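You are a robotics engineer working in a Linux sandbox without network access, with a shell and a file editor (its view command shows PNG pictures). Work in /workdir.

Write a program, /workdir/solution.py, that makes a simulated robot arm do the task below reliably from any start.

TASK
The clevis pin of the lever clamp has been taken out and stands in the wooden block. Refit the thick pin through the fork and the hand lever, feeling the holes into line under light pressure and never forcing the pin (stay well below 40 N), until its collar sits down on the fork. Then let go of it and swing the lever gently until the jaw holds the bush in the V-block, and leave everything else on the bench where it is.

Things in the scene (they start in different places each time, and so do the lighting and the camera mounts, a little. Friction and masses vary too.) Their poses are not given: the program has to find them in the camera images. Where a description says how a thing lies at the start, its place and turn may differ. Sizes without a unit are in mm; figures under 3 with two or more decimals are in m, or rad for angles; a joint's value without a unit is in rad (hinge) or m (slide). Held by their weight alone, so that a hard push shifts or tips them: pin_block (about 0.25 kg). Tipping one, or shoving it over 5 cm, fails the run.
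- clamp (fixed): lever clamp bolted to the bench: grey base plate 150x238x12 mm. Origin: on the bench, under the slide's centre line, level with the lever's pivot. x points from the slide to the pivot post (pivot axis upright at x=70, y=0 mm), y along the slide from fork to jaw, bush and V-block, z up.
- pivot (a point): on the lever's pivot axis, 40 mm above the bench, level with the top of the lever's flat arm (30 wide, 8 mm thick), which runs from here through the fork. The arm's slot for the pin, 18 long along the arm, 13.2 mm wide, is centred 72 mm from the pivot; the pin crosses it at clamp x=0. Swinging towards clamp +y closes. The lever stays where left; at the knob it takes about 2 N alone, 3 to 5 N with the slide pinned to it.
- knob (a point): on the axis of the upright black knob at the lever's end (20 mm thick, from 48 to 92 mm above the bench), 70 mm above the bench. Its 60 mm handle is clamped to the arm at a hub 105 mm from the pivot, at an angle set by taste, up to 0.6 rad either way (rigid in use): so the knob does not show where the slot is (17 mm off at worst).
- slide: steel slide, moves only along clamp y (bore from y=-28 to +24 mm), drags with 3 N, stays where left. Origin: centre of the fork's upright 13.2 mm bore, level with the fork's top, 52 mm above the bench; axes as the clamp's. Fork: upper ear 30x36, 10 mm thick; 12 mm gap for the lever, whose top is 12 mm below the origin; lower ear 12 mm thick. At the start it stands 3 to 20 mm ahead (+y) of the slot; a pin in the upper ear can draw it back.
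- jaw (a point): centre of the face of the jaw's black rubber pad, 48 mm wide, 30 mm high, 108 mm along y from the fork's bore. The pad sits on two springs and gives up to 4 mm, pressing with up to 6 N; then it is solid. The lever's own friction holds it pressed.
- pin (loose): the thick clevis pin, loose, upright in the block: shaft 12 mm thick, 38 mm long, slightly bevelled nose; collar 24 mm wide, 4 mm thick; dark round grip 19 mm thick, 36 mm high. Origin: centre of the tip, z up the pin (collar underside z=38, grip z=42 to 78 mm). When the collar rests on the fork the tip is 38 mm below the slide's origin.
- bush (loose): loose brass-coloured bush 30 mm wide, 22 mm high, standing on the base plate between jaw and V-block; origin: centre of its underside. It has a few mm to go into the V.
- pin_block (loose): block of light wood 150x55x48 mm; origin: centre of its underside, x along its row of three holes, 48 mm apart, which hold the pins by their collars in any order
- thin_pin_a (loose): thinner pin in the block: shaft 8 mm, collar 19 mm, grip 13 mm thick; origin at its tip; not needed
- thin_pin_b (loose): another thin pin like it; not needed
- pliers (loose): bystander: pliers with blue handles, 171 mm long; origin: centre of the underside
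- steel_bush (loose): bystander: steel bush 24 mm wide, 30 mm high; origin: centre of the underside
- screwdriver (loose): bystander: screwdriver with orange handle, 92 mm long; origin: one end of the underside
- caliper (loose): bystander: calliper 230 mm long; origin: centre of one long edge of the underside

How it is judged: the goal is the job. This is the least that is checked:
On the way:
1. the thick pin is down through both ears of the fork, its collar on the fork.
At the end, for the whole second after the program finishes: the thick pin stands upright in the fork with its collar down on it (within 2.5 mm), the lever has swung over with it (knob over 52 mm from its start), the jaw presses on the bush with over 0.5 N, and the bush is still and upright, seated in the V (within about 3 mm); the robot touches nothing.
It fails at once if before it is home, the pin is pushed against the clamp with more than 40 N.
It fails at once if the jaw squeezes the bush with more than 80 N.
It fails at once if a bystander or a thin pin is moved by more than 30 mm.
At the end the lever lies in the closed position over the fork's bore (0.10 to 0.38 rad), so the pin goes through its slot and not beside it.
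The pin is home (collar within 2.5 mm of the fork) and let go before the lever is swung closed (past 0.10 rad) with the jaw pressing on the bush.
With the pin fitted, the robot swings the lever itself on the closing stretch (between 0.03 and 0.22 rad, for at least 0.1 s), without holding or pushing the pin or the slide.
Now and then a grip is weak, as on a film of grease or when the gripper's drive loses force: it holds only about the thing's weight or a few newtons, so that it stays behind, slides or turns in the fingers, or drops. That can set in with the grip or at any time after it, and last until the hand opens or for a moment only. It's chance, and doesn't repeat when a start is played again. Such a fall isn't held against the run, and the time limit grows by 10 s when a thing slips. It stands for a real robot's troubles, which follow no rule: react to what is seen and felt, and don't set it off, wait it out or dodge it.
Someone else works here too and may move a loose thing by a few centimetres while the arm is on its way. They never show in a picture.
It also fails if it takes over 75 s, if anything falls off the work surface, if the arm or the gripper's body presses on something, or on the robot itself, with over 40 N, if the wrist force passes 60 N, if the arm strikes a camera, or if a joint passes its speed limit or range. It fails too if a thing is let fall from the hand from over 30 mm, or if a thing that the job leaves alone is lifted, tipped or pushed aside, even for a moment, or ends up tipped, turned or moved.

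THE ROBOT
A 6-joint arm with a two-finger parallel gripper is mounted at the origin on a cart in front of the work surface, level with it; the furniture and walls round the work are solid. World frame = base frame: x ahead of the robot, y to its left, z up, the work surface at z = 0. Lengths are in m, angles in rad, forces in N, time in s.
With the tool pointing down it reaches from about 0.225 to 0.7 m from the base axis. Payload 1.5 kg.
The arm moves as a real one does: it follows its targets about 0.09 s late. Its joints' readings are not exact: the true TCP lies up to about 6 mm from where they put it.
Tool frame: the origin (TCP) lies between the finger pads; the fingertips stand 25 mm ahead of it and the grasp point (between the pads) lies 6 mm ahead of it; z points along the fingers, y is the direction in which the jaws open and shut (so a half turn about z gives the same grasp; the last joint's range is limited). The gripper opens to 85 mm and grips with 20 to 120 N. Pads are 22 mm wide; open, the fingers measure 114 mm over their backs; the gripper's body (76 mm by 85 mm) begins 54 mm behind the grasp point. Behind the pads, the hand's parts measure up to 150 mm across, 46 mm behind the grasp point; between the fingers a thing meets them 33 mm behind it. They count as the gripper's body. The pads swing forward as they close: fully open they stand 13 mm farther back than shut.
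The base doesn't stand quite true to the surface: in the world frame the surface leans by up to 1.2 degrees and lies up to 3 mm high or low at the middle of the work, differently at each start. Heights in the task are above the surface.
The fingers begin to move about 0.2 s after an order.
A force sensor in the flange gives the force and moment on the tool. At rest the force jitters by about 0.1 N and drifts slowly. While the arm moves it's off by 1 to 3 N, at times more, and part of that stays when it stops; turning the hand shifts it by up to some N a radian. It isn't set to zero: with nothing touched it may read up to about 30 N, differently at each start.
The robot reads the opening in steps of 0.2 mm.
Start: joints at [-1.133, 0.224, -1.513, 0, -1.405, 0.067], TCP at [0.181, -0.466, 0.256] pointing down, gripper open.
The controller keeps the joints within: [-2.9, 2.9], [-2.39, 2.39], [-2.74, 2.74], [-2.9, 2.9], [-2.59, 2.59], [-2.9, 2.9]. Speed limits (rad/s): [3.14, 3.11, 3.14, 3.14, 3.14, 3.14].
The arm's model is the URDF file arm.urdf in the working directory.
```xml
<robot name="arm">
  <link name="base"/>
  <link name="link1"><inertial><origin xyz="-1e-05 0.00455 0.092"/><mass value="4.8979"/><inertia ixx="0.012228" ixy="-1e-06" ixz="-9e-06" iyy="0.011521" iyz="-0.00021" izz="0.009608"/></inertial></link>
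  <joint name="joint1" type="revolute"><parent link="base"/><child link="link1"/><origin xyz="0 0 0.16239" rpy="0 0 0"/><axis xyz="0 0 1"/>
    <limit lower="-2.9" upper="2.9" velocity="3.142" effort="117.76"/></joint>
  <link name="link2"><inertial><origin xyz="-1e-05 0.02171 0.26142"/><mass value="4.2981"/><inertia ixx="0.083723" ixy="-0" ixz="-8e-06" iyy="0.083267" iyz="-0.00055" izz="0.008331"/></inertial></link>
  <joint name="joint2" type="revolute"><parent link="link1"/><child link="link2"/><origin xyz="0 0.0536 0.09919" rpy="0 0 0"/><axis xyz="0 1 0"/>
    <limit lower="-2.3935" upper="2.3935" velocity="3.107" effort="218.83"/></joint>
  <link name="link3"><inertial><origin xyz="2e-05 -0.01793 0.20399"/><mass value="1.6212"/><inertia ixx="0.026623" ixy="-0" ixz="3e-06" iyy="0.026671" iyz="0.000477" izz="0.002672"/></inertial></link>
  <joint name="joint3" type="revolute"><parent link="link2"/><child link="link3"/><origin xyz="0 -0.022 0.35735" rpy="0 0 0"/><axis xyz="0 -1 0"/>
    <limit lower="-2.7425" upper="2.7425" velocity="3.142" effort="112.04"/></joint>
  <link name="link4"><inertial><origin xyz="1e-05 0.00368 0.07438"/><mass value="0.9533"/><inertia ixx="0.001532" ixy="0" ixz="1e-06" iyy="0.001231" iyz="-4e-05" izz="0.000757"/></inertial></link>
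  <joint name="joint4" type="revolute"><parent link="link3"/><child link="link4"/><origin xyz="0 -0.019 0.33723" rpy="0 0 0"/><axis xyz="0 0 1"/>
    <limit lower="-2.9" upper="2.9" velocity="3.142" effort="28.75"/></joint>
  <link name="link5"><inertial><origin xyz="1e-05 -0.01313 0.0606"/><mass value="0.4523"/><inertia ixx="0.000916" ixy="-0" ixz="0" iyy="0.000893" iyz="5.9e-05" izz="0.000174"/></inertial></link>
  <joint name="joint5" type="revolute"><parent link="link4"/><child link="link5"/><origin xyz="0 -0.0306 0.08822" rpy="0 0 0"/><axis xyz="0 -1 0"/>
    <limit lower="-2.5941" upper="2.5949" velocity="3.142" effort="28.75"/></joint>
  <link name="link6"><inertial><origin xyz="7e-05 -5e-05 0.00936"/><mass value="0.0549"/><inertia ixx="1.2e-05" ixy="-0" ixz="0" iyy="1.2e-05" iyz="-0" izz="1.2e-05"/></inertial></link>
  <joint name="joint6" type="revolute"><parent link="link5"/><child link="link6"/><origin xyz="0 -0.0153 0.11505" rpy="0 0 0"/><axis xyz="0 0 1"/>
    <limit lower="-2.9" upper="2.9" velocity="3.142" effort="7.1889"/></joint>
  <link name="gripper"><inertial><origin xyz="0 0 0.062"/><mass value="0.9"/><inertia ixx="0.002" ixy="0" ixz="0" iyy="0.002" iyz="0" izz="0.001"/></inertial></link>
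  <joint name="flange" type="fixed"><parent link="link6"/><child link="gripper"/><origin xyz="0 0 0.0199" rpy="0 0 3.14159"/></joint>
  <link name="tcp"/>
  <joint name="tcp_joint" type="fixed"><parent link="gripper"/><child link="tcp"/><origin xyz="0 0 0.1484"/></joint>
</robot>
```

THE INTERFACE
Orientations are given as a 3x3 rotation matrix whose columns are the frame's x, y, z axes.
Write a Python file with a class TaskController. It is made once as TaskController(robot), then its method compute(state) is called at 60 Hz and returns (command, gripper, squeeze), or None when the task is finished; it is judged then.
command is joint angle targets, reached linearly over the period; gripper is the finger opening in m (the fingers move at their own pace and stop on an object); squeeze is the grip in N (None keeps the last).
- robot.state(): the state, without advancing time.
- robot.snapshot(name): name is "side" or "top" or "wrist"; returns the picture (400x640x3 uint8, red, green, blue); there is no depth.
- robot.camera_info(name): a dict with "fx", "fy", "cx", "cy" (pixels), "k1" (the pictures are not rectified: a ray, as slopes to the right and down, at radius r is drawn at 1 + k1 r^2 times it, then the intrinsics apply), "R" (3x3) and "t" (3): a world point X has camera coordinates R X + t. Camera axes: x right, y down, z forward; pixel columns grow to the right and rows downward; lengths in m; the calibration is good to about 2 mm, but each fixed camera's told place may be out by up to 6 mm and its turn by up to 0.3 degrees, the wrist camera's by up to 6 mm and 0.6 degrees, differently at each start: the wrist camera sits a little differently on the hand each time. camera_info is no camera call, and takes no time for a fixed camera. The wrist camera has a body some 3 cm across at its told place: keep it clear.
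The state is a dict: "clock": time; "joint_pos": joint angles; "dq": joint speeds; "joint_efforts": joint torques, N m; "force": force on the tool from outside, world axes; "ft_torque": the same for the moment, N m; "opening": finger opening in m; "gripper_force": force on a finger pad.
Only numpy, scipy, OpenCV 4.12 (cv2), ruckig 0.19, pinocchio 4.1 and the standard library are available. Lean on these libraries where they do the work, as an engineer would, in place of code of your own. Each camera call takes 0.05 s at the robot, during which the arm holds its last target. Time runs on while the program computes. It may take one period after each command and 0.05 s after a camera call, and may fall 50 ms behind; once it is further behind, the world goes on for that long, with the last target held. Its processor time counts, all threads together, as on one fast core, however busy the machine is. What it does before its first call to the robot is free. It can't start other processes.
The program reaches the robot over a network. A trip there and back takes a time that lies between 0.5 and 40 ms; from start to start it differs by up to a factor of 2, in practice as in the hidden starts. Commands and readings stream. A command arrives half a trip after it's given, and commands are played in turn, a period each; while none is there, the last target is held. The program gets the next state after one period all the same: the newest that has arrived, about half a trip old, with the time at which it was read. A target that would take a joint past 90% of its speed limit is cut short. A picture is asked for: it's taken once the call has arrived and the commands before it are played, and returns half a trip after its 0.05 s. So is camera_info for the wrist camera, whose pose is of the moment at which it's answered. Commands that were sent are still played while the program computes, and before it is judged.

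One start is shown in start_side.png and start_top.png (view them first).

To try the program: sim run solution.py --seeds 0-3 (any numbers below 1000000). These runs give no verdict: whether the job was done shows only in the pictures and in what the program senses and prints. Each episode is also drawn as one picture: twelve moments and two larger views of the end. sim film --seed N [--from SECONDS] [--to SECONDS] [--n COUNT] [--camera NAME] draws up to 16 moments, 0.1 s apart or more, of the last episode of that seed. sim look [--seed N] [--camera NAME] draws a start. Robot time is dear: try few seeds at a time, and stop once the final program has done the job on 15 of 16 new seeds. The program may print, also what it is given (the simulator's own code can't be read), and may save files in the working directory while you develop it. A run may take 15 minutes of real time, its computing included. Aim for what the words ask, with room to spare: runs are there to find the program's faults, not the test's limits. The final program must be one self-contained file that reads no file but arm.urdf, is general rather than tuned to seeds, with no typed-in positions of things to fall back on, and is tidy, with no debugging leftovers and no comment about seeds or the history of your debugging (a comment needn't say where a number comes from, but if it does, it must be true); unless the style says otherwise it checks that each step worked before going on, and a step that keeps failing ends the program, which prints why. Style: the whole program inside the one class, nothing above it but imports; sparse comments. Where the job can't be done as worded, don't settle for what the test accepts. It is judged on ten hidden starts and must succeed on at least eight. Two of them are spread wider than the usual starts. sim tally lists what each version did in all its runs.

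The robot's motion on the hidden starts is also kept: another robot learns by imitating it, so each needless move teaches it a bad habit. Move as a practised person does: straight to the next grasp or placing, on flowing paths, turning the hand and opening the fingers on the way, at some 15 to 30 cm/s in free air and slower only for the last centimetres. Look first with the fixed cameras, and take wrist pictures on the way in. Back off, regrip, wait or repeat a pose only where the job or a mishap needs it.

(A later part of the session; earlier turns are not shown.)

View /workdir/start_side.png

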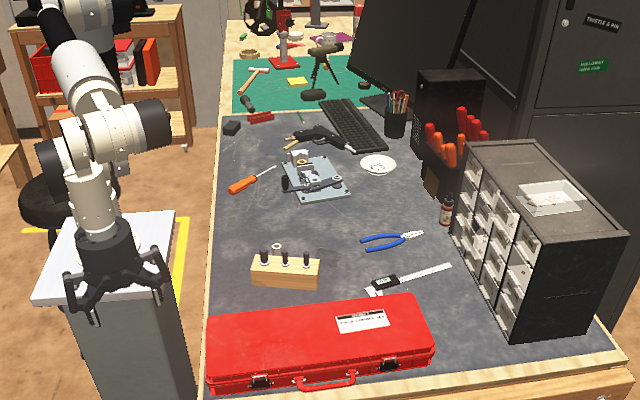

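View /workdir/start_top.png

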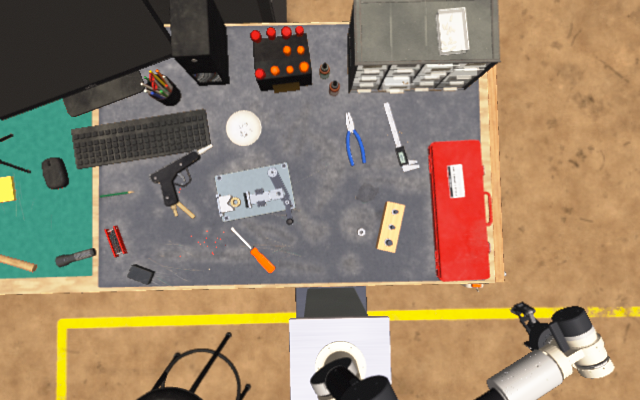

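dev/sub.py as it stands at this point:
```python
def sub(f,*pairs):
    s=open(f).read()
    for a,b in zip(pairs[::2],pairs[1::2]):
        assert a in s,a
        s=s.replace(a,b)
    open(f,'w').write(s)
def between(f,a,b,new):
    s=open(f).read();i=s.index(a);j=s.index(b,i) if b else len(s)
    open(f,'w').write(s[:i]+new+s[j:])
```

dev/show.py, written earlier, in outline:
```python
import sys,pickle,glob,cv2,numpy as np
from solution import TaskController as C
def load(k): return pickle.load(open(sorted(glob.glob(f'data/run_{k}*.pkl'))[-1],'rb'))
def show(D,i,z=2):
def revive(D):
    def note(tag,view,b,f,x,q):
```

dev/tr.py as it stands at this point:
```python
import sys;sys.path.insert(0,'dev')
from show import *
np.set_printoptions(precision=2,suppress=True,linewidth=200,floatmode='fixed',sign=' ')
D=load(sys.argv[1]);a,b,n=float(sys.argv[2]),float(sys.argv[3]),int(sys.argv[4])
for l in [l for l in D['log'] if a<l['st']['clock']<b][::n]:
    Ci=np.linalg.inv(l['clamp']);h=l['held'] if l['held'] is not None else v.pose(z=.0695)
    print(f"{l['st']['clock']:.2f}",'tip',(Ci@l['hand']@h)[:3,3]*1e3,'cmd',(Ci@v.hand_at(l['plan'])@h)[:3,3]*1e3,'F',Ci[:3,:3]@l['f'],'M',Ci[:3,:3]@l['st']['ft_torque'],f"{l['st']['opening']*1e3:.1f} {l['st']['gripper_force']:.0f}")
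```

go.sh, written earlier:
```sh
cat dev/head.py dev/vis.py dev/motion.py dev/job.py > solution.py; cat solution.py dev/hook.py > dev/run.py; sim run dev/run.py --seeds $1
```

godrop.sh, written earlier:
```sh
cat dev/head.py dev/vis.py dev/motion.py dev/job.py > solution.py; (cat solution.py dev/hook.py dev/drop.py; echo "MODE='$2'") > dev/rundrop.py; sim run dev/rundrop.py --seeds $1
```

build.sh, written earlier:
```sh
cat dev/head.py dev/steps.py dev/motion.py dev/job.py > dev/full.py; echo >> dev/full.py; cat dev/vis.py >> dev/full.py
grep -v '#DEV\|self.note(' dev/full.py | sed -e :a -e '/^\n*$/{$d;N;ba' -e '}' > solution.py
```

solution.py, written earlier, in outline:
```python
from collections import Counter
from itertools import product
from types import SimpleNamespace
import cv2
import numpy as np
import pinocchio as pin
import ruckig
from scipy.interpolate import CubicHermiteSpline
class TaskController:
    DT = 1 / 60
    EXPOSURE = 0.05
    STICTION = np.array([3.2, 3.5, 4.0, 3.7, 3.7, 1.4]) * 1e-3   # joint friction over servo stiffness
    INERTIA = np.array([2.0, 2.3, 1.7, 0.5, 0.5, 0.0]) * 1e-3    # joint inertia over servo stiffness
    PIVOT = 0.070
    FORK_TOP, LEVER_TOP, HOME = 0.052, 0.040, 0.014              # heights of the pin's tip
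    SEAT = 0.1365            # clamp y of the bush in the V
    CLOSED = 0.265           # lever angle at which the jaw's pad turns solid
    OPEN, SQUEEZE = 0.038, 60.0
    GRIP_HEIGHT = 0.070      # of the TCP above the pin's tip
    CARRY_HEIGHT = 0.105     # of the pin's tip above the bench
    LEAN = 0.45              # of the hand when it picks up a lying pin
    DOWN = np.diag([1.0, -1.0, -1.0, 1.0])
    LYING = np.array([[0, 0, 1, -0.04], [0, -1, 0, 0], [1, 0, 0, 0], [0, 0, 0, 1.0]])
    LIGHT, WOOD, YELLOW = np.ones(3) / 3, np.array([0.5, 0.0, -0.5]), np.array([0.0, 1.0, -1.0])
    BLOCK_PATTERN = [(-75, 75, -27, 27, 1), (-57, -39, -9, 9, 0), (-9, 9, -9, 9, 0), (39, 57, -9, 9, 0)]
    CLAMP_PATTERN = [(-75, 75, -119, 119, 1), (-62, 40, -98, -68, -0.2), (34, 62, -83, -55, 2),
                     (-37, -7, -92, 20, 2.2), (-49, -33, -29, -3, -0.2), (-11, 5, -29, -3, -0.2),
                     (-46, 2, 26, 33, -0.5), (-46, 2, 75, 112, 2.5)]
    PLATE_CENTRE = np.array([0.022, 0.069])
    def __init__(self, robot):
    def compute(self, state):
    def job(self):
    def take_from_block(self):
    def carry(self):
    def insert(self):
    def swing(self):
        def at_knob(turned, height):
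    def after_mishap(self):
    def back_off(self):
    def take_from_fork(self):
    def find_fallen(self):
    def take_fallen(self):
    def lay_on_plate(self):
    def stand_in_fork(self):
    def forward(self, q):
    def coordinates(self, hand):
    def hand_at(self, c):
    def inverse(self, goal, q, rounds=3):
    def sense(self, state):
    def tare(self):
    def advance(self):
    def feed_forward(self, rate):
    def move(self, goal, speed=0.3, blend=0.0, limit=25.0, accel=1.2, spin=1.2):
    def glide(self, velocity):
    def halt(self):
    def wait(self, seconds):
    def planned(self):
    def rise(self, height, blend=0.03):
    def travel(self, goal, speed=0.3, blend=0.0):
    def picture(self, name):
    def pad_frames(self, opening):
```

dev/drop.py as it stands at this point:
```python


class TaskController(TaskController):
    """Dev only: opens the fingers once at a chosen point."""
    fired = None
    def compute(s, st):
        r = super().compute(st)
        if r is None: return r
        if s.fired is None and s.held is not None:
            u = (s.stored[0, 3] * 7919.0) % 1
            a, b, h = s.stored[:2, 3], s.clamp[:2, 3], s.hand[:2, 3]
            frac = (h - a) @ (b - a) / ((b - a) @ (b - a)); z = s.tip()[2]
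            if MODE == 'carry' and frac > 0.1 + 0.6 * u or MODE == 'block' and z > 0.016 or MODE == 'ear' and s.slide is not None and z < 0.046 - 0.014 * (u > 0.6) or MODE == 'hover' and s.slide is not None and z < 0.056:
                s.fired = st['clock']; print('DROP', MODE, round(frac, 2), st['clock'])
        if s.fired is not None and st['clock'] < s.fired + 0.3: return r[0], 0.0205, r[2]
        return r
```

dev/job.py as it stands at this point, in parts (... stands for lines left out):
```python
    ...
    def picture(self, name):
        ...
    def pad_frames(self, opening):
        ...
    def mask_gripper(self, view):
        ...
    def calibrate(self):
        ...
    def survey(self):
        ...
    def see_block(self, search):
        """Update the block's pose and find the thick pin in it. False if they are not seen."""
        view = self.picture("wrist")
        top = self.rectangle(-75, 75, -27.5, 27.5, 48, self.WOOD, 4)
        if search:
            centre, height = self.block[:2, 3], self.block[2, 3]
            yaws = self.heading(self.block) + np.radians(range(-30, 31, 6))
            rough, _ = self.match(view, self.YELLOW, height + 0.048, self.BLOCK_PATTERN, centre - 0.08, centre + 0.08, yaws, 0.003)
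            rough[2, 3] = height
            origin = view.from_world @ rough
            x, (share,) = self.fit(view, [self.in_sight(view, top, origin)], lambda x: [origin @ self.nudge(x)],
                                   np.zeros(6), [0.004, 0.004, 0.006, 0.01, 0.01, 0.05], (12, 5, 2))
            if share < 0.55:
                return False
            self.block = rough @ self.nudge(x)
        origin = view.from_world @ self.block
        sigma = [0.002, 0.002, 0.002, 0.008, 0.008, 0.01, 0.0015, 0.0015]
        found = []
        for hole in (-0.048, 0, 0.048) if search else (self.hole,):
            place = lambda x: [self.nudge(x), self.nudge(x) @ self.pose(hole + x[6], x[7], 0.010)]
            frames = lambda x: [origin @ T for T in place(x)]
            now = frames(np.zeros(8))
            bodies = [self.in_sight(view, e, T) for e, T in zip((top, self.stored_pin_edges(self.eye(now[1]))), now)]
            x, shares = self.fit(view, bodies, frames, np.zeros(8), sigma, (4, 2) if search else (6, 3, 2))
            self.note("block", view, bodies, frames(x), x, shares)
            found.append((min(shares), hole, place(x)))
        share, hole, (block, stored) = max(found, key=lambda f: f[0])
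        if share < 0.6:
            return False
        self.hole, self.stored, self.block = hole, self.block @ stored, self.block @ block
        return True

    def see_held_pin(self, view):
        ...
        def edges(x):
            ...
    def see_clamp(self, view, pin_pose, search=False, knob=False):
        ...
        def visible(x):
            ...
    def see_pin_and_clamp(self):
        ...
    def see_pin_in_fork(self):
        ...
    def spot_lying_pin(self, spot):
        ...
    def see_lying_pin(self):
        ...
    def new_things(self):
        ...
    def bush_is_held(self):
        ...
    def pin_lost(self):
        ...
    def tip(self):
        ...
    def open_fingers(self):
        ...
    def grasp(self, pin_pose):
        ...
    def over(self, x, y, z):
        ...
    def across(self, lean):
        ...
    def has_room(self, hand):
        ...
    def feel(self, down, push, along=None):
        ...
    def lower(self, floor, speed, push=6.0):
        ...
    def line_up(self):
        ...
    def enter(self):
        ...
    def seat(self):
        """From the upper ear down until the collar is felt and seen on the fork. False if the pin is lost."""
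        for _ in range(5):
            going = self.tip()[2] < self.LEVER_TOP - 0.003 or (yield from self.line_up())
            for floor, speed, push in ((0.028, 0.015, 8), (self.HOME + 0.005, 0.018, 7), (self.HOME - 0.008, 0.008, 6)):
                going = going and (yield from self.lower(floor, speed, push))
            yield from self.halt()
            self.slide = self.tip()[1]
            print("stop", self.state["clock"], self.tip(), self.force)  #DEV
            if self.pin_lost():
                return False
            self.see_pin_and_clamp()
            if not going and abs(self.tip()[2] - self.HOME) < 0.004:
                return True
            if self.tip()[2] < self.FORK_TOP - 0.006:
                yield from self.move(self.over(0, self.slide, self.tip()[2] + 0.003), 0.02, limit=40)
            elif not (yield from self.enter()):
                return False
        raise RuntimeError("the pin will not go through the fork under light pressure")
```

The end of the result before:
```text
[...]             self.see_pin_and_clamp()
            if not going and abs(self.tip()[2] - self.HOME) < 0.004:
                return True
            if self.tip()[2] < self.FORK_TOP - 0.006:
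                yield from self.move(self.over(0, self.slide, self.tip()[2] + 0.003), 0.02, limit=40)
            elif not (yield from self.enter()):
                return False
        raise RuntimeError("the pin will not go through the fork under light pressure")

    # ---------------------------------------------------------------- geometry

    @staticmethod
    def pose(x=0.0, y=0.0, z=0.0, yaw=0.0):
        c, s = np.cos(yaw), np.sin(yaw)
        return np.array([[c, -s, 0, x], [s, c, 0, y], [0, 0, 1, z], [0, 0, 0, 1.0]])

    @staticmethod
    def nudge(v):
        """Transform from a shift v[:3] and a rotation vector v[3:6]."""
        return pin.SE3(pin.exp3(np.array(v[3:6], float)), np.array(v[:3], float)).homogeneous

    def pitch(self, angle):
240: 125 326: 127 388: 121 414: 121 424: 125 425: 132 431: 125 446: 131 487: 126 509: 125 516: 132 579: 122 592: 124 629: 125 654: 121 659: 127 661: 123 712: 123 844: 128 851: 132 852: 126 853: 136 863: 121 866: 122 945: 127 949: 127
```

```bash
cd /workdir; cat > dev/fz.py <<'E'
import sys;sys.path.insert(0,'.')
import numpy as np,ruckig
from solution import TaskController as C
class R:
    def state(s): return dict(joint_pos=np.array([0,.4,-1.4,0,-1.34,0]),force=np.zeros(3),opening=.03,clock=0)
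rg=np.random.default_rng(0);bad=0;n=0
for ep in range(400):
    c=C(R());h=c.hand
    try:
        for k in range(10):
            g=c.nudge(np.r_[rg.normal(size=3)*rg.choice([1e-4,.003,.04]),0,0,0])@h@c.nudge(np.r_[0,0,0,rg.normal(size=3)*rg.choice([0,1e-3,.1])])
            for _ in c.move(g,rg.choice([.02,.15,.3]) if k%2 else .3,rg.choice([0,.003,.03]),accel=rg.choice([.7,1.2])): n+=1
            if k%3==0:
                for i in range(40):
                    for _ in c.glide(rg.normal(size=3)*.005*(rg.random(3)>.5)): n+=1
                if k%2:
                    for _ in c.halt(): n+=1
    except Exception as e: bad+=1;print(type(e).__mro__[:3],str(e)[:150])
print(bad,n)
E
python3 dev/fz.py | tail -8
python3 - <<'E'
import sys;sys.path.insert(0,'dev')
from sub import *
sub('dev/drop.py',"    def compute(s, st):",'''    def survey(s):
        super().survey()
        if MODE == 'moved': s.block = s.block @ s.pose(0.035, -0.03, 0, 0.25)
    def see_block(s, search):
        r = super().see_block(search)
        if MODE == 'moved' and search and r and not hasattr(s, 'once'):
            s.once = 1; D = s.pose(-0.02, 0.02); s.block = D @ s.block; s.stored = D @ s.stored
        return r
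    def compute(s, st):''')
E
F='calib\|drawn\|held\|clamp \['; for s in 38 20; do sh dev/go.sh $s | grep -v "$F"; done; sh dev/godrop.sh 12 block | grep -v "$F"; sh dev/godrop.sh 16 moved | grep -v "$F"
```

```text
0 210310
seed 38: ran (16.32 s, 0.28 s of it while the program computed)
  peaks (forces smoothed over 0.04 s; joint_speed as a share of its limit): {'wrist_N': 11.86, 'joint_speed': 0.24}
  printed:
    STEP take_from_block 0.0
      2.02 block [ 0.1  0.1  0.1  2.6 -3.5  0.4 -2.2 -2.4] [1.   0.36]
      2.02 block [ 0.1  0.4  0.1  8.  -3.3  0.3 -2.  -2.3] [1.   0.39]
      2.02 block [ 0.3 -0.4  0.2 -9.9 -9.9  0.4  0.3 -0. ] [1. 1.]
      2.86 block [-2.  -0.7 -0.4 -1.2 28.3 -5.4 -0.5 -0. ] [1. 1.]
    STEP carry 4.4333
    STEP insert 6.9083
    stop 9.9583 [ 0.     -0.0167  0.0151] [-2.2201  0.1394  9.3808]
    Pin home at 10.0 s
    STEP swing 10.3333
    swung 14.0333 0.28431643652875815 [ -4.5024 -10.6112   0.0533]
      14.80 bush [-0.4 -0.6] 0.68
    Done: lever at 0.27 rad, bush 0.7 mm from its seat, pad pressed in 4.7 mm
    saved run_022_3022
1 run
seed 20: ran (16.28 s, 0.16 s of it while the program computed)
  peaks (forces smoothed over 0.04 s; joint_speed as a share of its limit): {'wrist_N': 12.82, 'joint_speed': 0.27}
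  printed:
    STEP take_from_block 0.0
      1.76 block [-0.2 -0.  -0.2 -0.2  7.   0.1 -0.2 -0. ] [1. 1.]
      1.76 block [ 0.1  0.4  0.1  9.4 -5.7 -0.2 -2.9 -1.2] [1.   0.37]
      1.76 block [  0.1  -0.5   0.1 -10.8  -2.5  -0.2   2.1   2.3] [1.   0.38]
      2.41 block [-0.2 -0.9 -0.  -4.   0.6 -1.3 -0.2  0.1] [0.97 0.96]
    STEP carry 3.9833
    STEP insert 6.5917
    stop 10.1417 [ 0.0005 -0.0112  0.0106] [-0.9971 -0.1734  8.4552]
    Pin home at 10.1 s
    STEP swing 10.5167
    swung 14.0333 0.2784263801716678 [ -5.1031 -10.239    2.4036]
      14.80 bush [-0.4 -0.7] 0.74
    Done: lever at 0.27 rad, bush 0.8 mm from its seat, pad pressed in 5.0 mm
    saved run_023_3049
1 run
seed 12: ran (24.47 s, 0.3 s of it while the program computed)
  peaks (forces smoothed over 0.04 s; joint_speed as a share of its limit): {'wrist_N': 12.47, 'joint_speed': 0.25}
  printed:
    STEP take_from_block 0.0
      1.93 block [-0.3 -0.4 -0.3 -8.   8.9 -0.1 -0.6  0.1] [1. 1.]
      1.93 block [ 0.1  0.4  0.   8.2 -3.   0.1 -1.5 -2.5] [1.   0.39]
      1.93 block [ 0.  -0.2 -0.  -3.4 -1.1  0.2  2.6 -1.2] [1.   0.25]
      2.62 block [-0.2  0.1 -0.1  0.1 -4.2  0.3 -0.5  0.1] [0.96 0.99]
    DROP block 0.0 3.9917
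    STEP carry 4.1917
    The pin slipped out at 4.9 s
    STEP find_fallen 4.925
    No fallen pin to be seen; trying the block
    STEP take_from_block 7.4083
      9.30 block [-0.3 -0.1 -0.2 -1.8 11.   0.  -0.5  0.1] [1. 1.]
      9.30 block [ 0.2  0.5  0.1 10.4 -4.9  0.1 -2.6 -2.1] [1.   0.43]
      9.30 block [ 0.  -0.4 -0.  -8.1 -1.6  0.1  3.2  0.7] [1.   0.31]
      10.03 block [-0.5 -0.3 -0.4 -0.  -6.9 -2.1 -0.4  0.1] [0.96 0.99]
    STEP carry 11.6083
    STEP insert 14.7167
    stop 18.1667 [ 0.0003 -0.0211  0.0145] [-2.3131 -0.1136  7.9439]
    Pin home at 18.2 s
    STEP swing 18.5417
    swung 22.25 0.2800340905242893 [-10.021   -6.9118   0.9632]
      23.00 bush [-0.3 -0.4] 0.82
    Done: lever at 0.27 rad, bush 0.5 mm from its seat, pad pressed in 4.7 mm
    saved run_024_3082
1 run
seed 16: ran (18.34 s, 0.33 s of it while the program computed)
  peaks (forces smoothed over 0.04 s; joint_speed as a share of its limit): {'wrist_N': 12.98, 'joint_speed': 0.38}
  printed:
    STEP take_from_block 0.0
      2.01 block [-0.  -0.1  0.  -2.2 -0.1 -0.  -2.9 -1.9] [1.   0.42]
      2.01 block [ 0.   0.  -0.   0.7 -1.1 -0.1 -3.1 -0.9] [1.   0.36]
      2.01 block [-0.  -0.  -0.  -0.8  0.6  0.1  0.   0.2] [1. 1.]
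      2.80 block [ 0.  -2.8  0.5  1.9  0.4  3.4  0.   0. ] [0.07 0.  ]
    STEP take_from_block 2.8
      3.58 block [-0.  -0.1 -0.  -2.4 -0.6 -0.1 -2.7 -1.6] [1.   0.21]
      3.58 block [-0.  -0.2 -0.1 -3.6 -1.4  0.  -2.4 -1.8] [1.   0.27]
      3.58 block [ -0.   -0.8  -0.5 -17.2  -7.3   1.3   0.7  -0.2] [1. 1.]
      4.42 block [-0.7  0.4 -0.6 10.2 30.5 -3.5 -0.5  0. ] [1. 1.]
    STEP carry 6.0083
    STEP insert 8.6833
    stop 12.1333 [ 0.0005 -0.0129  0.0132] [-0.0074  0.6779  7.6167]
    Pin home at 12.1 s
    STEP swing 12.5167
    swung 16.1417 0.2893293988102814 [ -5.8176 -10.4434  -0.1419]
      16.91 bush [-0.3 -0.6] 0.67
    Done: lever at 0.27 rad, bush 0.7 mm from its seat, pad pressed in 4.8 mm
    saved run_025_3110
1 run
```

```bash
cd /workdir; python3 - <<'E'
import sys;sys.path.insert(0,'dev')
from show import *
np.set_printoptions(precision=1,suppress=True,linewidth=200)
for k in range(17,26):
    D=load(f'{k:03d}');V=D['views'];W=lambda n,j=0:np.linalg.inv(V[n[1]].from_world)@n[3][j]
    B=[n for n in D['notes'] if n[0]=='block'];C=[n for n in D['notes'] if n[0]=='clamp'][0];H=[n for n in D['notes'] if n[0]=='held']
    hole=(np.linalg.inv(B[-1][3][0])@B[-1][3][1])[0,3];b1=B[-4+int(round(hole/.048))+1]
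    print(k,round(hole,3),'n1',W(b1)[:2,2]*1e3,'n2',W(B[-1])[:2,2]*1e3,'clamp',W(C)[:2,2]*1e3,'pin',W(b1,1)[:3,3]*1e3,W(B[-1],1)[:3,3]*1e3,'held',[(np.linalg.inv(V[n[1]].mount)@n[3][0])[[0,2,0],[3,3,2]]*1e3 for n in H[:3]])
D=load('022');E=load('023');cv2.imwrite('/tmp/a.png',np.vstack([np.hstack([show(D,2,3)[0:600,700:1300],show(D,3,3)[400:1000,700:1300]]),np.hstack([show(E,5,3)[500:1100,700:1300],show(E,6,3)[500:1100,700:1300]])]))
E
python3 dev/tr.py 023 6.3 10.3 8
```

View /tmp/a.png

```text
17 -0.048 n1 [ 9.2 11.2] n2 [ 6.5 13.6] clamp [-3.3 -1.2] pin [ 510.4 -209.2   14.2] [ 509.6 -209.5   13.9] held [array([-57. ,  44. , 920.5]), array([-0.3, 70.7,  1.5]), array([-0.4, 70.7,  2.1])]
6.31 tip [ 0.01 -5.19 50.85] cmd [-0.03 -5.30 49.22] F [ 0.11  0.28  0.62] M [-0.19 -0.13  0.36] 18.6 11
6.44 tip [ 0.02 -5.16 49.03] cmd [-0.03 -5.30 47.35] F [ 0.24  0.02  0.32] M [-0.20 -0.11  0.37] 18.6 11
6.58 tip [ 0.05 -5.13 47.21] cmd [-0.03 -5.30 45.48] F [ 0.11 -0.58 -0.10] M [-0.19 -0.13  0.38] 18.6 11
6.71 tip [ 0.02 -5.25 45.26] cmd [-0.03 -6.76 43.42] F [-0.06  0.73  0.34] M [-0.15 -0.12  0.38] 18.6 11
6.84 tip [-0.06 -6.60 43.26] cmd [-0.03 -8.46 42.23] F [ 0.11  3.04  0.52] M [ 0.49 -0.11  0.36] 18.6 11
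6.97 tip [-0.04 -7.79 42.17] cmd [-0.03 -9.75 41.89] F [-0.25  3.04  0.80] M [ 0.53 -0.10  0.35] 18.6 11
7.11 tip [-0.05 -9.01 41.70] cmd [ -0.03 -10.17  41.05] F [-0.02  3.11  0.36] M [ 0.50 -0.13  0.36] 18.6 11
7.24 tip [ 0.28 -9.58 41.08] cmd [ -0.03 -10.44  39.98] F [ 0.20  3.22  0.56] M [ 0.51 -0.10  0.37] 18.6 11
7.38 tip [-0.03 -9.85 39.81] cmd [ -0.03 -10.71  38.92] F [ 0.06  3.34  1.73] M [ 0.56 -0.14  0.37] 18.6 11
7.51 tip [  0.01 -10.05  38.91] cmd [ -0.03 -11.07  38.24] F [ 0.16  3.39  2.20] M [ 0.56 -0.12  0.36] 18.6 11
7.64 tip [ -0.00 -10.46  38.16] cmd [ -0.03 -11.44  37.53] F [ 0.36  3.17  1.87] M [ 0.55 -0.13  0.35] 18.7 11
7.78 tip [ -0.08 -10.80  37.33] cmd [ -0.03 -11.63  36.76] F [ 0.27  3.07  0.64] M [ 0.41 -0.13  0.36] 18.7 10
7.91 tip [ -0.21 -11.38  36.36] cmd [ -0.03 -11.55  35.18] F [ 0.45  3.41  0.73] M [ 0.49 -0.15  0.38] 18.7 10
8.04 tip [ -0.15 -11.55  34.84] cmd [ -0.03 -11.33  33.18] F [ 0.38  3.42  0.85] M [ 0.50 -0.10  0.38] 18.7 10
8.18 tip [ -0.14 -11.68  32.93] cmd [ -0.03 -11.10  31.18] F [ 0.55  3.42  0.85] M [ 0.49 -0.10  0.37] 18.7 10
8.31 tip [ -0.13 -11.74  30.94] cmd [ -0.03 -10.90  29.18] F [-0.16  2.95  0.86] M [ 0.46 -0.09  0.37] 18.7 10
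8.44 tip [ -0.08 -11.59  28.97] cmd [ -0.03 -10.74  27.18] F [ 0.04  2.00  0.41] M [ 0.26 -0.13  0.36] 18.7 10
8.57 tip [ -0.05 -11.45  26.98] cmd [ -0.03 -10.70  24.98] F [ 0.13  0.88 -0.00] M [-0.01 -0.11  0.39] 18.7 10
8.71 tip [ -0.04 -11.40  24.74] cmd [ -0.03 -10.70  22.58] F [ 0.08 -0.00  0.01] M [-0.07 -0.11  0.36] 18.6 11
8.84 tip [ -0.03 -11.37  22.37] cmd [ -0.03 -10.70  20.18] F [-0.15  0.21  0.38] M [-0.13 -0.12  0.40] 18.6 11
8.97 tip [ -0.02 -11.34  19.97] cmd [ -0.03 -10.70  17.78] F [-0.07 -0.07  0.16] M [-0.17 -0.14  0.39] 18.6 11
9.11 tip [ -0.02 -11.30  17.57] cmd [ -0.03 -10.70  15.90] F [ 0.34 -0.10  0.11] M [-0.18 -0.13  0.38] 18.6 11
9.24 tip [ -0.03 -11.27  15.86] cmd [ -0.03 -10.70  14.83] F [ 0.31  0.23  0.03] M [-0.18 -0.12  0.39] 18.6 11
9.38 tip [ -0.03 -11.25  14.72] cmd [ -0.03 -10.70  13.76] F [ 0.28 -0.02  0.69] M [-0.20 -0.11  0.36] 18.6 11
9.51 tip [ -0.00 -11.24  13.70] cmd [ -0.03 -10.70  12.70] F [ 0.42  0.01  0.39] M [-0.21 -0.11  0.37] 18.6 11
9.64 tip [ -0.00 -11.22  12.64] cmd [ -0.03 -10.70  11.63] F [ 0.40  0.01  0.19] M [-0.18 -0.13  0.38] 18.6 11
9.78 tip [  0.10 -11.22  11.74] cmd [ -0.03 -10.70  10.62] F [-0.03 -0.11  2.20] M [-0.19 -0.07  0.39] 18.6 11
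9.91 tip [  0.26 -11.21  10.87] cmd [ -0.03 -10.70   9.74] F [ 0.27 -0.49  2.09] M [-0.24 -0.12  0.38] 18.6 11
10.04 tip [  0.37 -11.22  10.58] cmd [ -0.03 -10.70   9.45] F [-0.99 -0.11  9.12] M [-0.19  0.11  0.37] 18.6 15
10.25 tip [  1.09 -11.05  11.36] cmd [  0.44 -10.53  10.23] F [-0.78  0.03  8.27] M [-0.19  0.05  0.37] 18.7 11
Traceback (most recent call last):
  File "<stdin>", line 6, in <module>
IndexError: list index out of range
```

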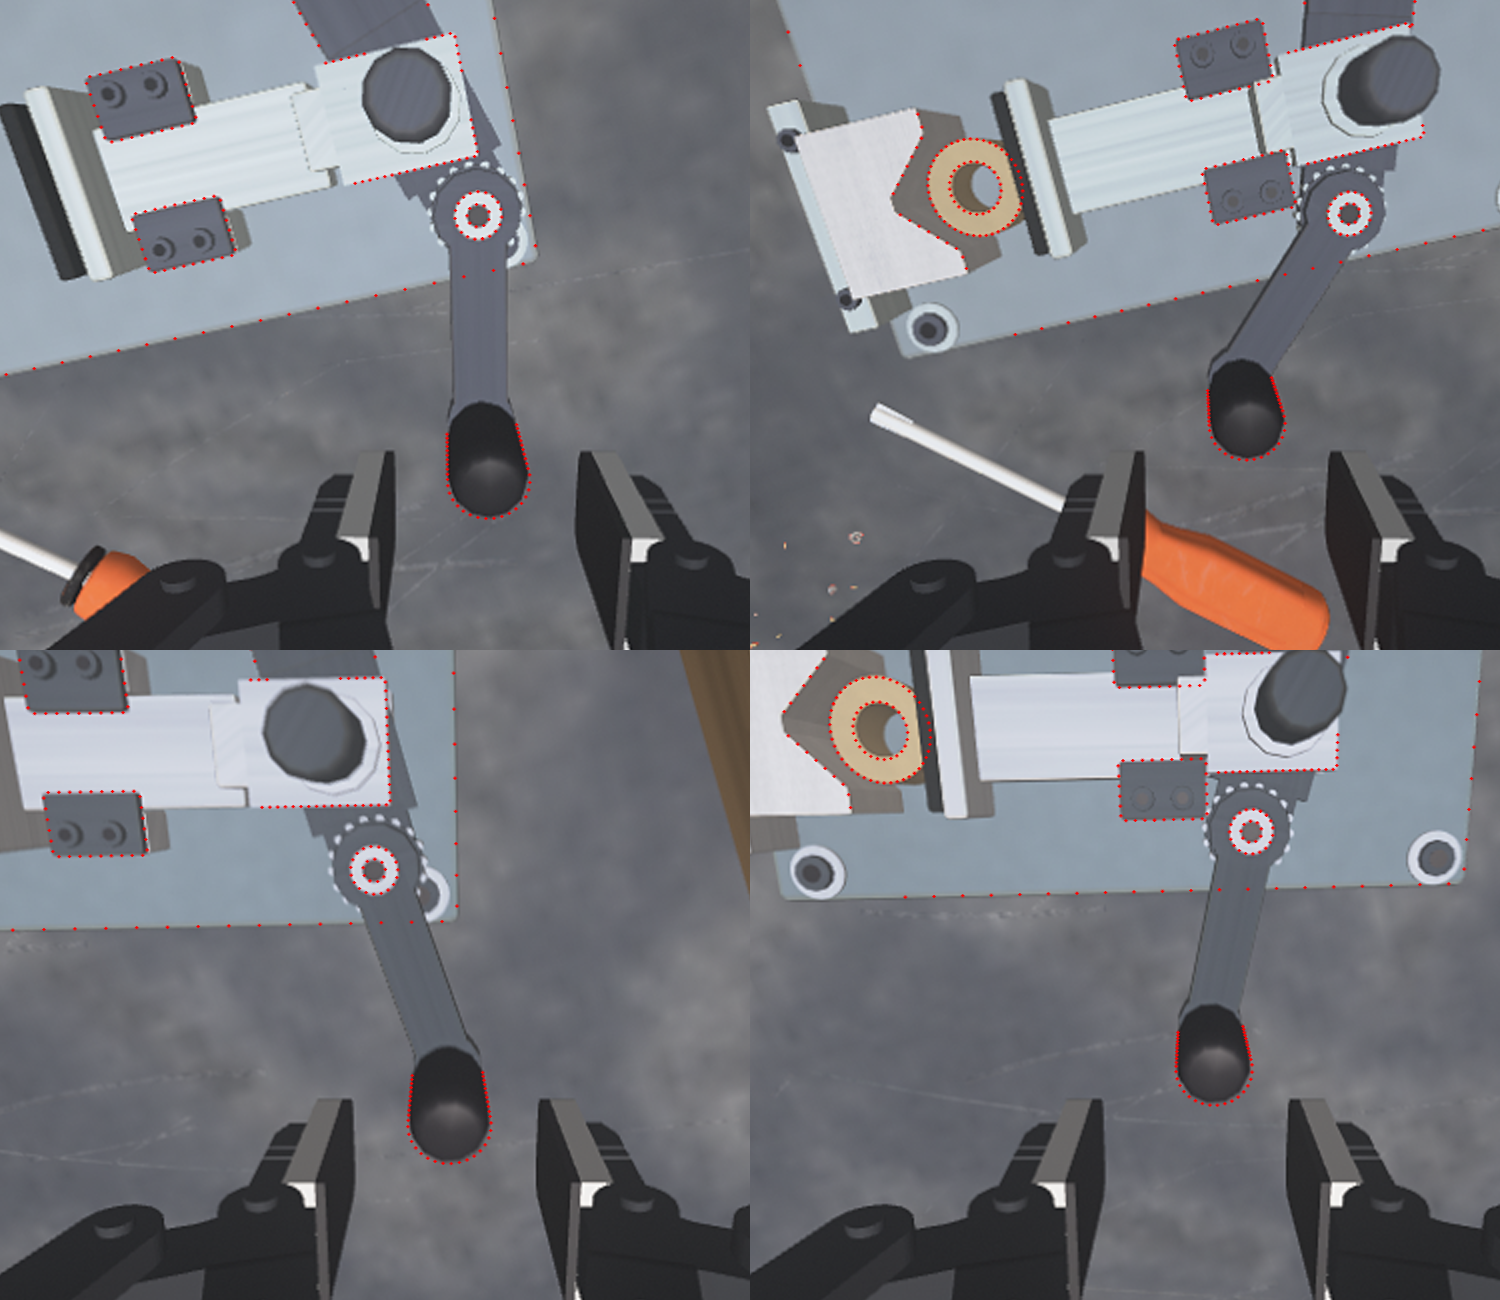

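```bash
cd /workdir; cat > dev/t8.py <<'E'
import sys;sys.path.insert(0,'dev')
from show import *
np.set_printoptions(precision=1,suppress=True,linewidth=200)
for k in (17,19,20,21,22,23,24,25,13,14,16):
    D=load(f'{k:03d}');V=D['views'];W=lambda n,j=0:np.linalg.inv(V[n[1]].from_world)@n[3][j]
    B=[n for n in D['notes'] if n[0]=='block'];C=[n for n in D['notes'] if n[0]=='clamp'][0];H=[n for n in D['notes'] if n[0]=='held']
    hole=(np.linalg.inv(B[-1][3][0])@B[-1][3][1])[0,3];b1=B[-4+int(round(hole/.048))+1]
    print(k,round(hole,3),'n1',W(b1)[:2,2]*1e3,'n2',W(B[-1])[:2,2]*1e3,'clamp',W(C)[:2,2]*1e3,'dpin',(W(b1,1)[:3,3]-W(B[-1],1)[:3,3])*1e3,'held',[(np.linalg.inv(V[n[1]].mount)@n[3][0])[[0,2,0],[3,3,2]]*1e3 for n in H[:3]])
D=load('022');E=load('025');cv2.imwrite('/tmp/a.png',np.vstack([np.hstack([show(D,2,3)[0:600,700:1300],show(D,3,3)[400:1000,700:1300]]),np.hstack([show(E,4,3)[0:600,700:1300],show(E,5,3)[400:1000,700:1300]])]))
E
python3 dev/t8.py
```

View /tmp/a.png

```text
17 -0.048 n1 [ 9.2 11.2] n2 [ 6.5 13.6] clamp [-3.3 -1.2] dpin [0.8 0.2 0.3] held [array([-57. ,  44. , 920.5]), array([-0.3, 70.7,  1.5]), array([-0.4, 70.7,  2.1])]
19 -0.0 n1 [2.7 1.3] n2 [-1.3 -2.7] clamp [ -3.9 -11. ] dpin [ 0.8 -0.   1.5] held [array([-0.3, 69.3,  1.7]), array([-0.2, 69.2,  0.2]), array([-1.4, 78.1, 15.2])]
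20 -0.048 n1 [-6.6  8.2] n2 [-12.8  12.7] clamp [-19.1   1.1] dpin [0.3 0.3 0.4] held [array([-0.3, 70. ,  2.1]), array([-0.4, 70. ,  2.5]), array([-0.3, 70.9,  3.6])]
21 -0.048 n1 [-22.5 -19.2] n2 [ -5.1 -17.6] clamp [ -7.3 -24.1] dpin [1.3 1.  2.7] held [array([ 0.9, 69.6, -5. ]), array([ 1.1, 69.4, -6.3]), array([ 2.2, 72.6, -7.9])]
22 0.048 n1 [-29.9  17.5] n2 [-1.7 20.2] clamp [-21.4  10.6] dpin [2.3 1.1 1.8] held [array([ 0.3, 69.6, -2.4]), array([ 0.8, 68.9, -6. ]), array([ 0.6, 68.9, -4.9])]
23 -0.048 n1 [-13.9   5.6] n2 [-11.6   8.9] clamp [-13.2  12.1] dpin [ 0.5  0.5 -0. ] held [array([-0. , 69.9,  1.2]), array([-0.2, 70.1,  3.3]), array([-0.9, 67.4,  3.2])]
24 -0.048 n1 [-5.4 14.5] n2 [-12.3  13.8] clamp [-22.5   1.8] dpin [0.5 0.3 0.8] held [array([-0.2, 69.5, -0.4]), array([-0.1, 69.5, -1.1]), array([-0.5, 69.9,  1. ])]
25 0.048 n1 [-17.9  19.5] n2 [14.1 17. ] clamp [-7.1  6.4] dpin [1.5 0.1 2.1] held [array([ 0.6, 68.5, -6.7]), array([ 0.9, 68.2, -8.9]), array([ 0.1, 66.8, -5.9])]
13 -0.048 n1 [11.7  1.3] n2 [10.7 -2.8] clamp [  4.8 -12.1] dpin [ 0.8 -0.1  0.2] held [array([ -9.7,  78.2, 204. ])]
14 0.045 n1 [-25.7  23.2] n2 [11.5 21.6] clamp [-19.1   0.5] dpin [2.2 0.5 3.6] held [array([-13.2,  79.5, 178.7])]
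16 -0.048 n1 [ 2.8 -1.7] n2 [6.  0.3] clamp [-0.7 -4.9] dpin [0.7 0.7 0.4] held [array([  29.1,   77.4, -384.8])]
```

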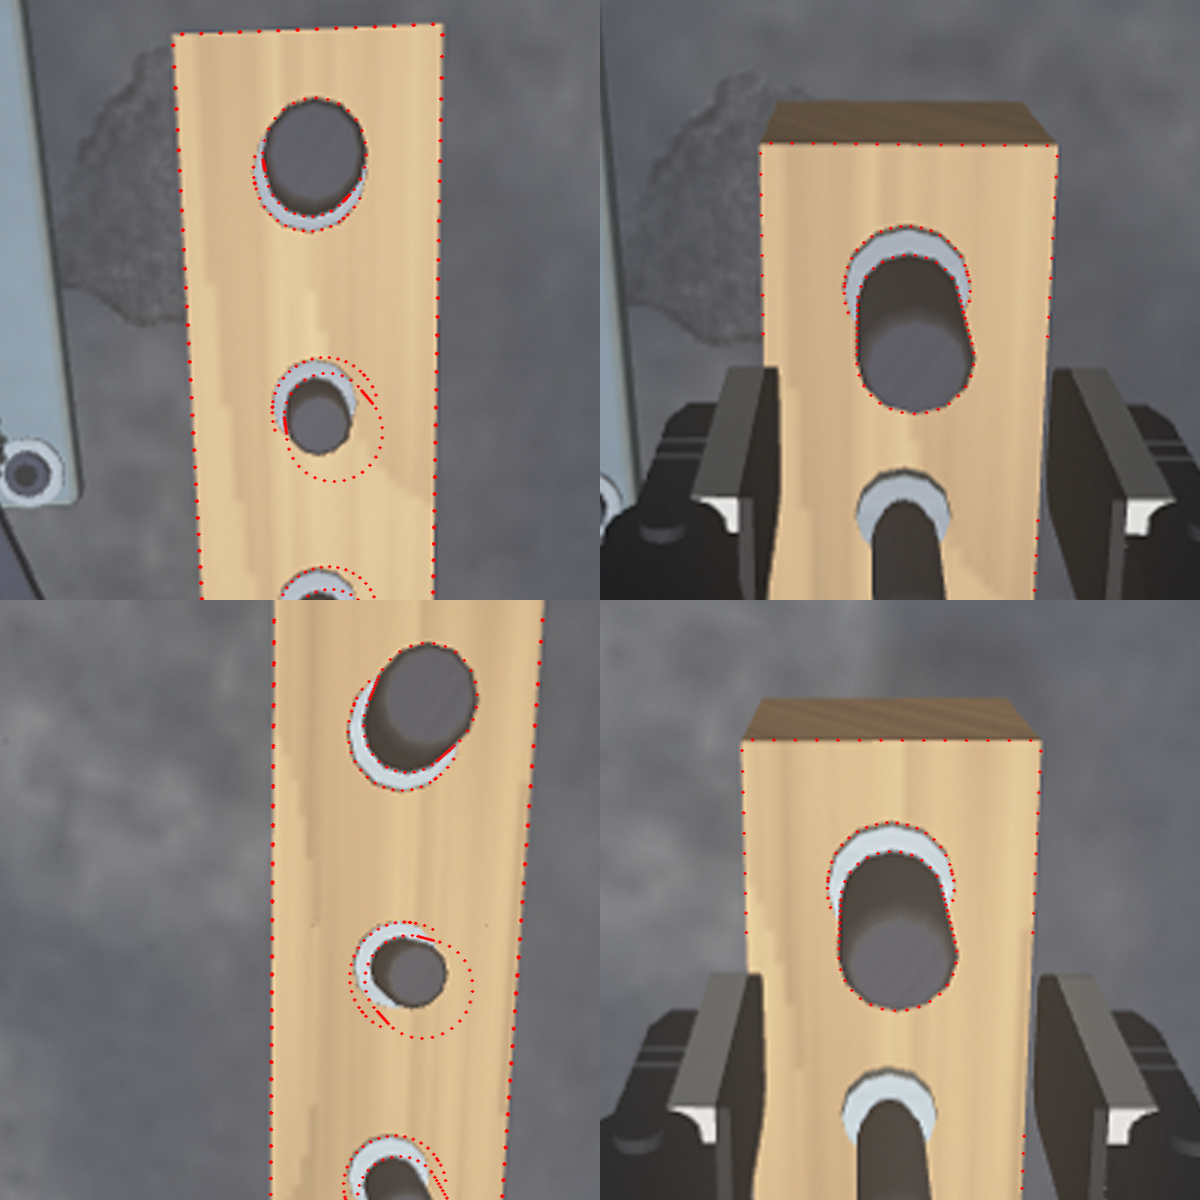

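```bash
cd /workdir; cat > dev/t9.py <<'E'
import sys;sys.path.insert(0,'dev')
from show import *
np.set_printoptions(precision=1,suppress=True,linewidth=200)
for k in (17,19,20,21,22,23,24,13,14,16):
    D=load(f'{k:03d}');revive(D);V=D['views'];W=lambda n,j=0:np.linalg.inv(V[n[1]].from_world)@n[3][j]
    v.block=V[2].hand@v.DOWN@v.pose(.045,0,-.185);v.block=v.pose(*v.block[:2,3],0,v.heading(v.block))
    v.picture=lambda n:V[2];a=v.see_block(True);p1=v.stored;v.picture=lambda n:V[3];b=v.see_block(False)
    C=[n for n in D['old'] if n[0]=='clamp'][0];print(k,a,b,v.hole,(p1[:2,2]-W(C)[:2,2])*1e3,(v.stored[:2,2]-W(C)[:2,2])*1e3,(p1-v.stored)[:3,3]*1e3)
E
python3 - <<'E'
import sys;sys.path.insert(0,'dev')
from sub import *
sub('dev/job.py',"sigma = [0.002, 0.002, 0.002, 0.008, 0.008, 0.01, 0.0015, 0.0015]","lean = 0.005 if search else 0.001\n        sigma = [0.002, 0.002, 0.002, lean, lean, 0.01, 0.0015, 0.0015]",
"[0.004, 0.004, 0.006, 0.01, 0.01, 0.05]","[0.004, 0.004, 0.006, 0.015, 0.015, 0.05]",
"abs(self.tip()[2] - self.HOME) < 0.004","self.tip()[2] < self.HOME + 0.0035")
E
sh dev/build.sh; python3 dev/t9.py
```

```text
17 True True -0.048 [ 5.3 12.5] [ 5.3 12.5] [0.9 0.1 0.2]
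19 True True 0 [ 4.4 10.7] [ 4.  10.4] [1.  0.2 1.6]
20 True True -0.048 [6.5 6.6] [6.4 7.1] [0.5 0.  0. ]
21 True True -0.048 [-15.9   8.2] [-15.3   8.2] [0.7 0.9 3.6]
22 True True 0.048 [-7.   6.3] [-6.6  6.4] [0.9 1.  1.9]
23 True True -0.048 [-4.4 -4.6] [-4.4 -4.6] [0.5 0.3 0.1]
24 True True -0.048 [11.9 13.4] [11.7 13.4] [ 0.3 -0.   0.1]
13 True True -0.048 [0.2 9.9] [0.4 9.7] [0.9 0.2 0.3]
14 True True 0.048 [-4.  14.5] [-3.7 14.5] [0.4 0.6 3.3]
16 True True -0.048 [-4.   6.1] [-3.9  6.1] [0.6 0.6 0.7]
```

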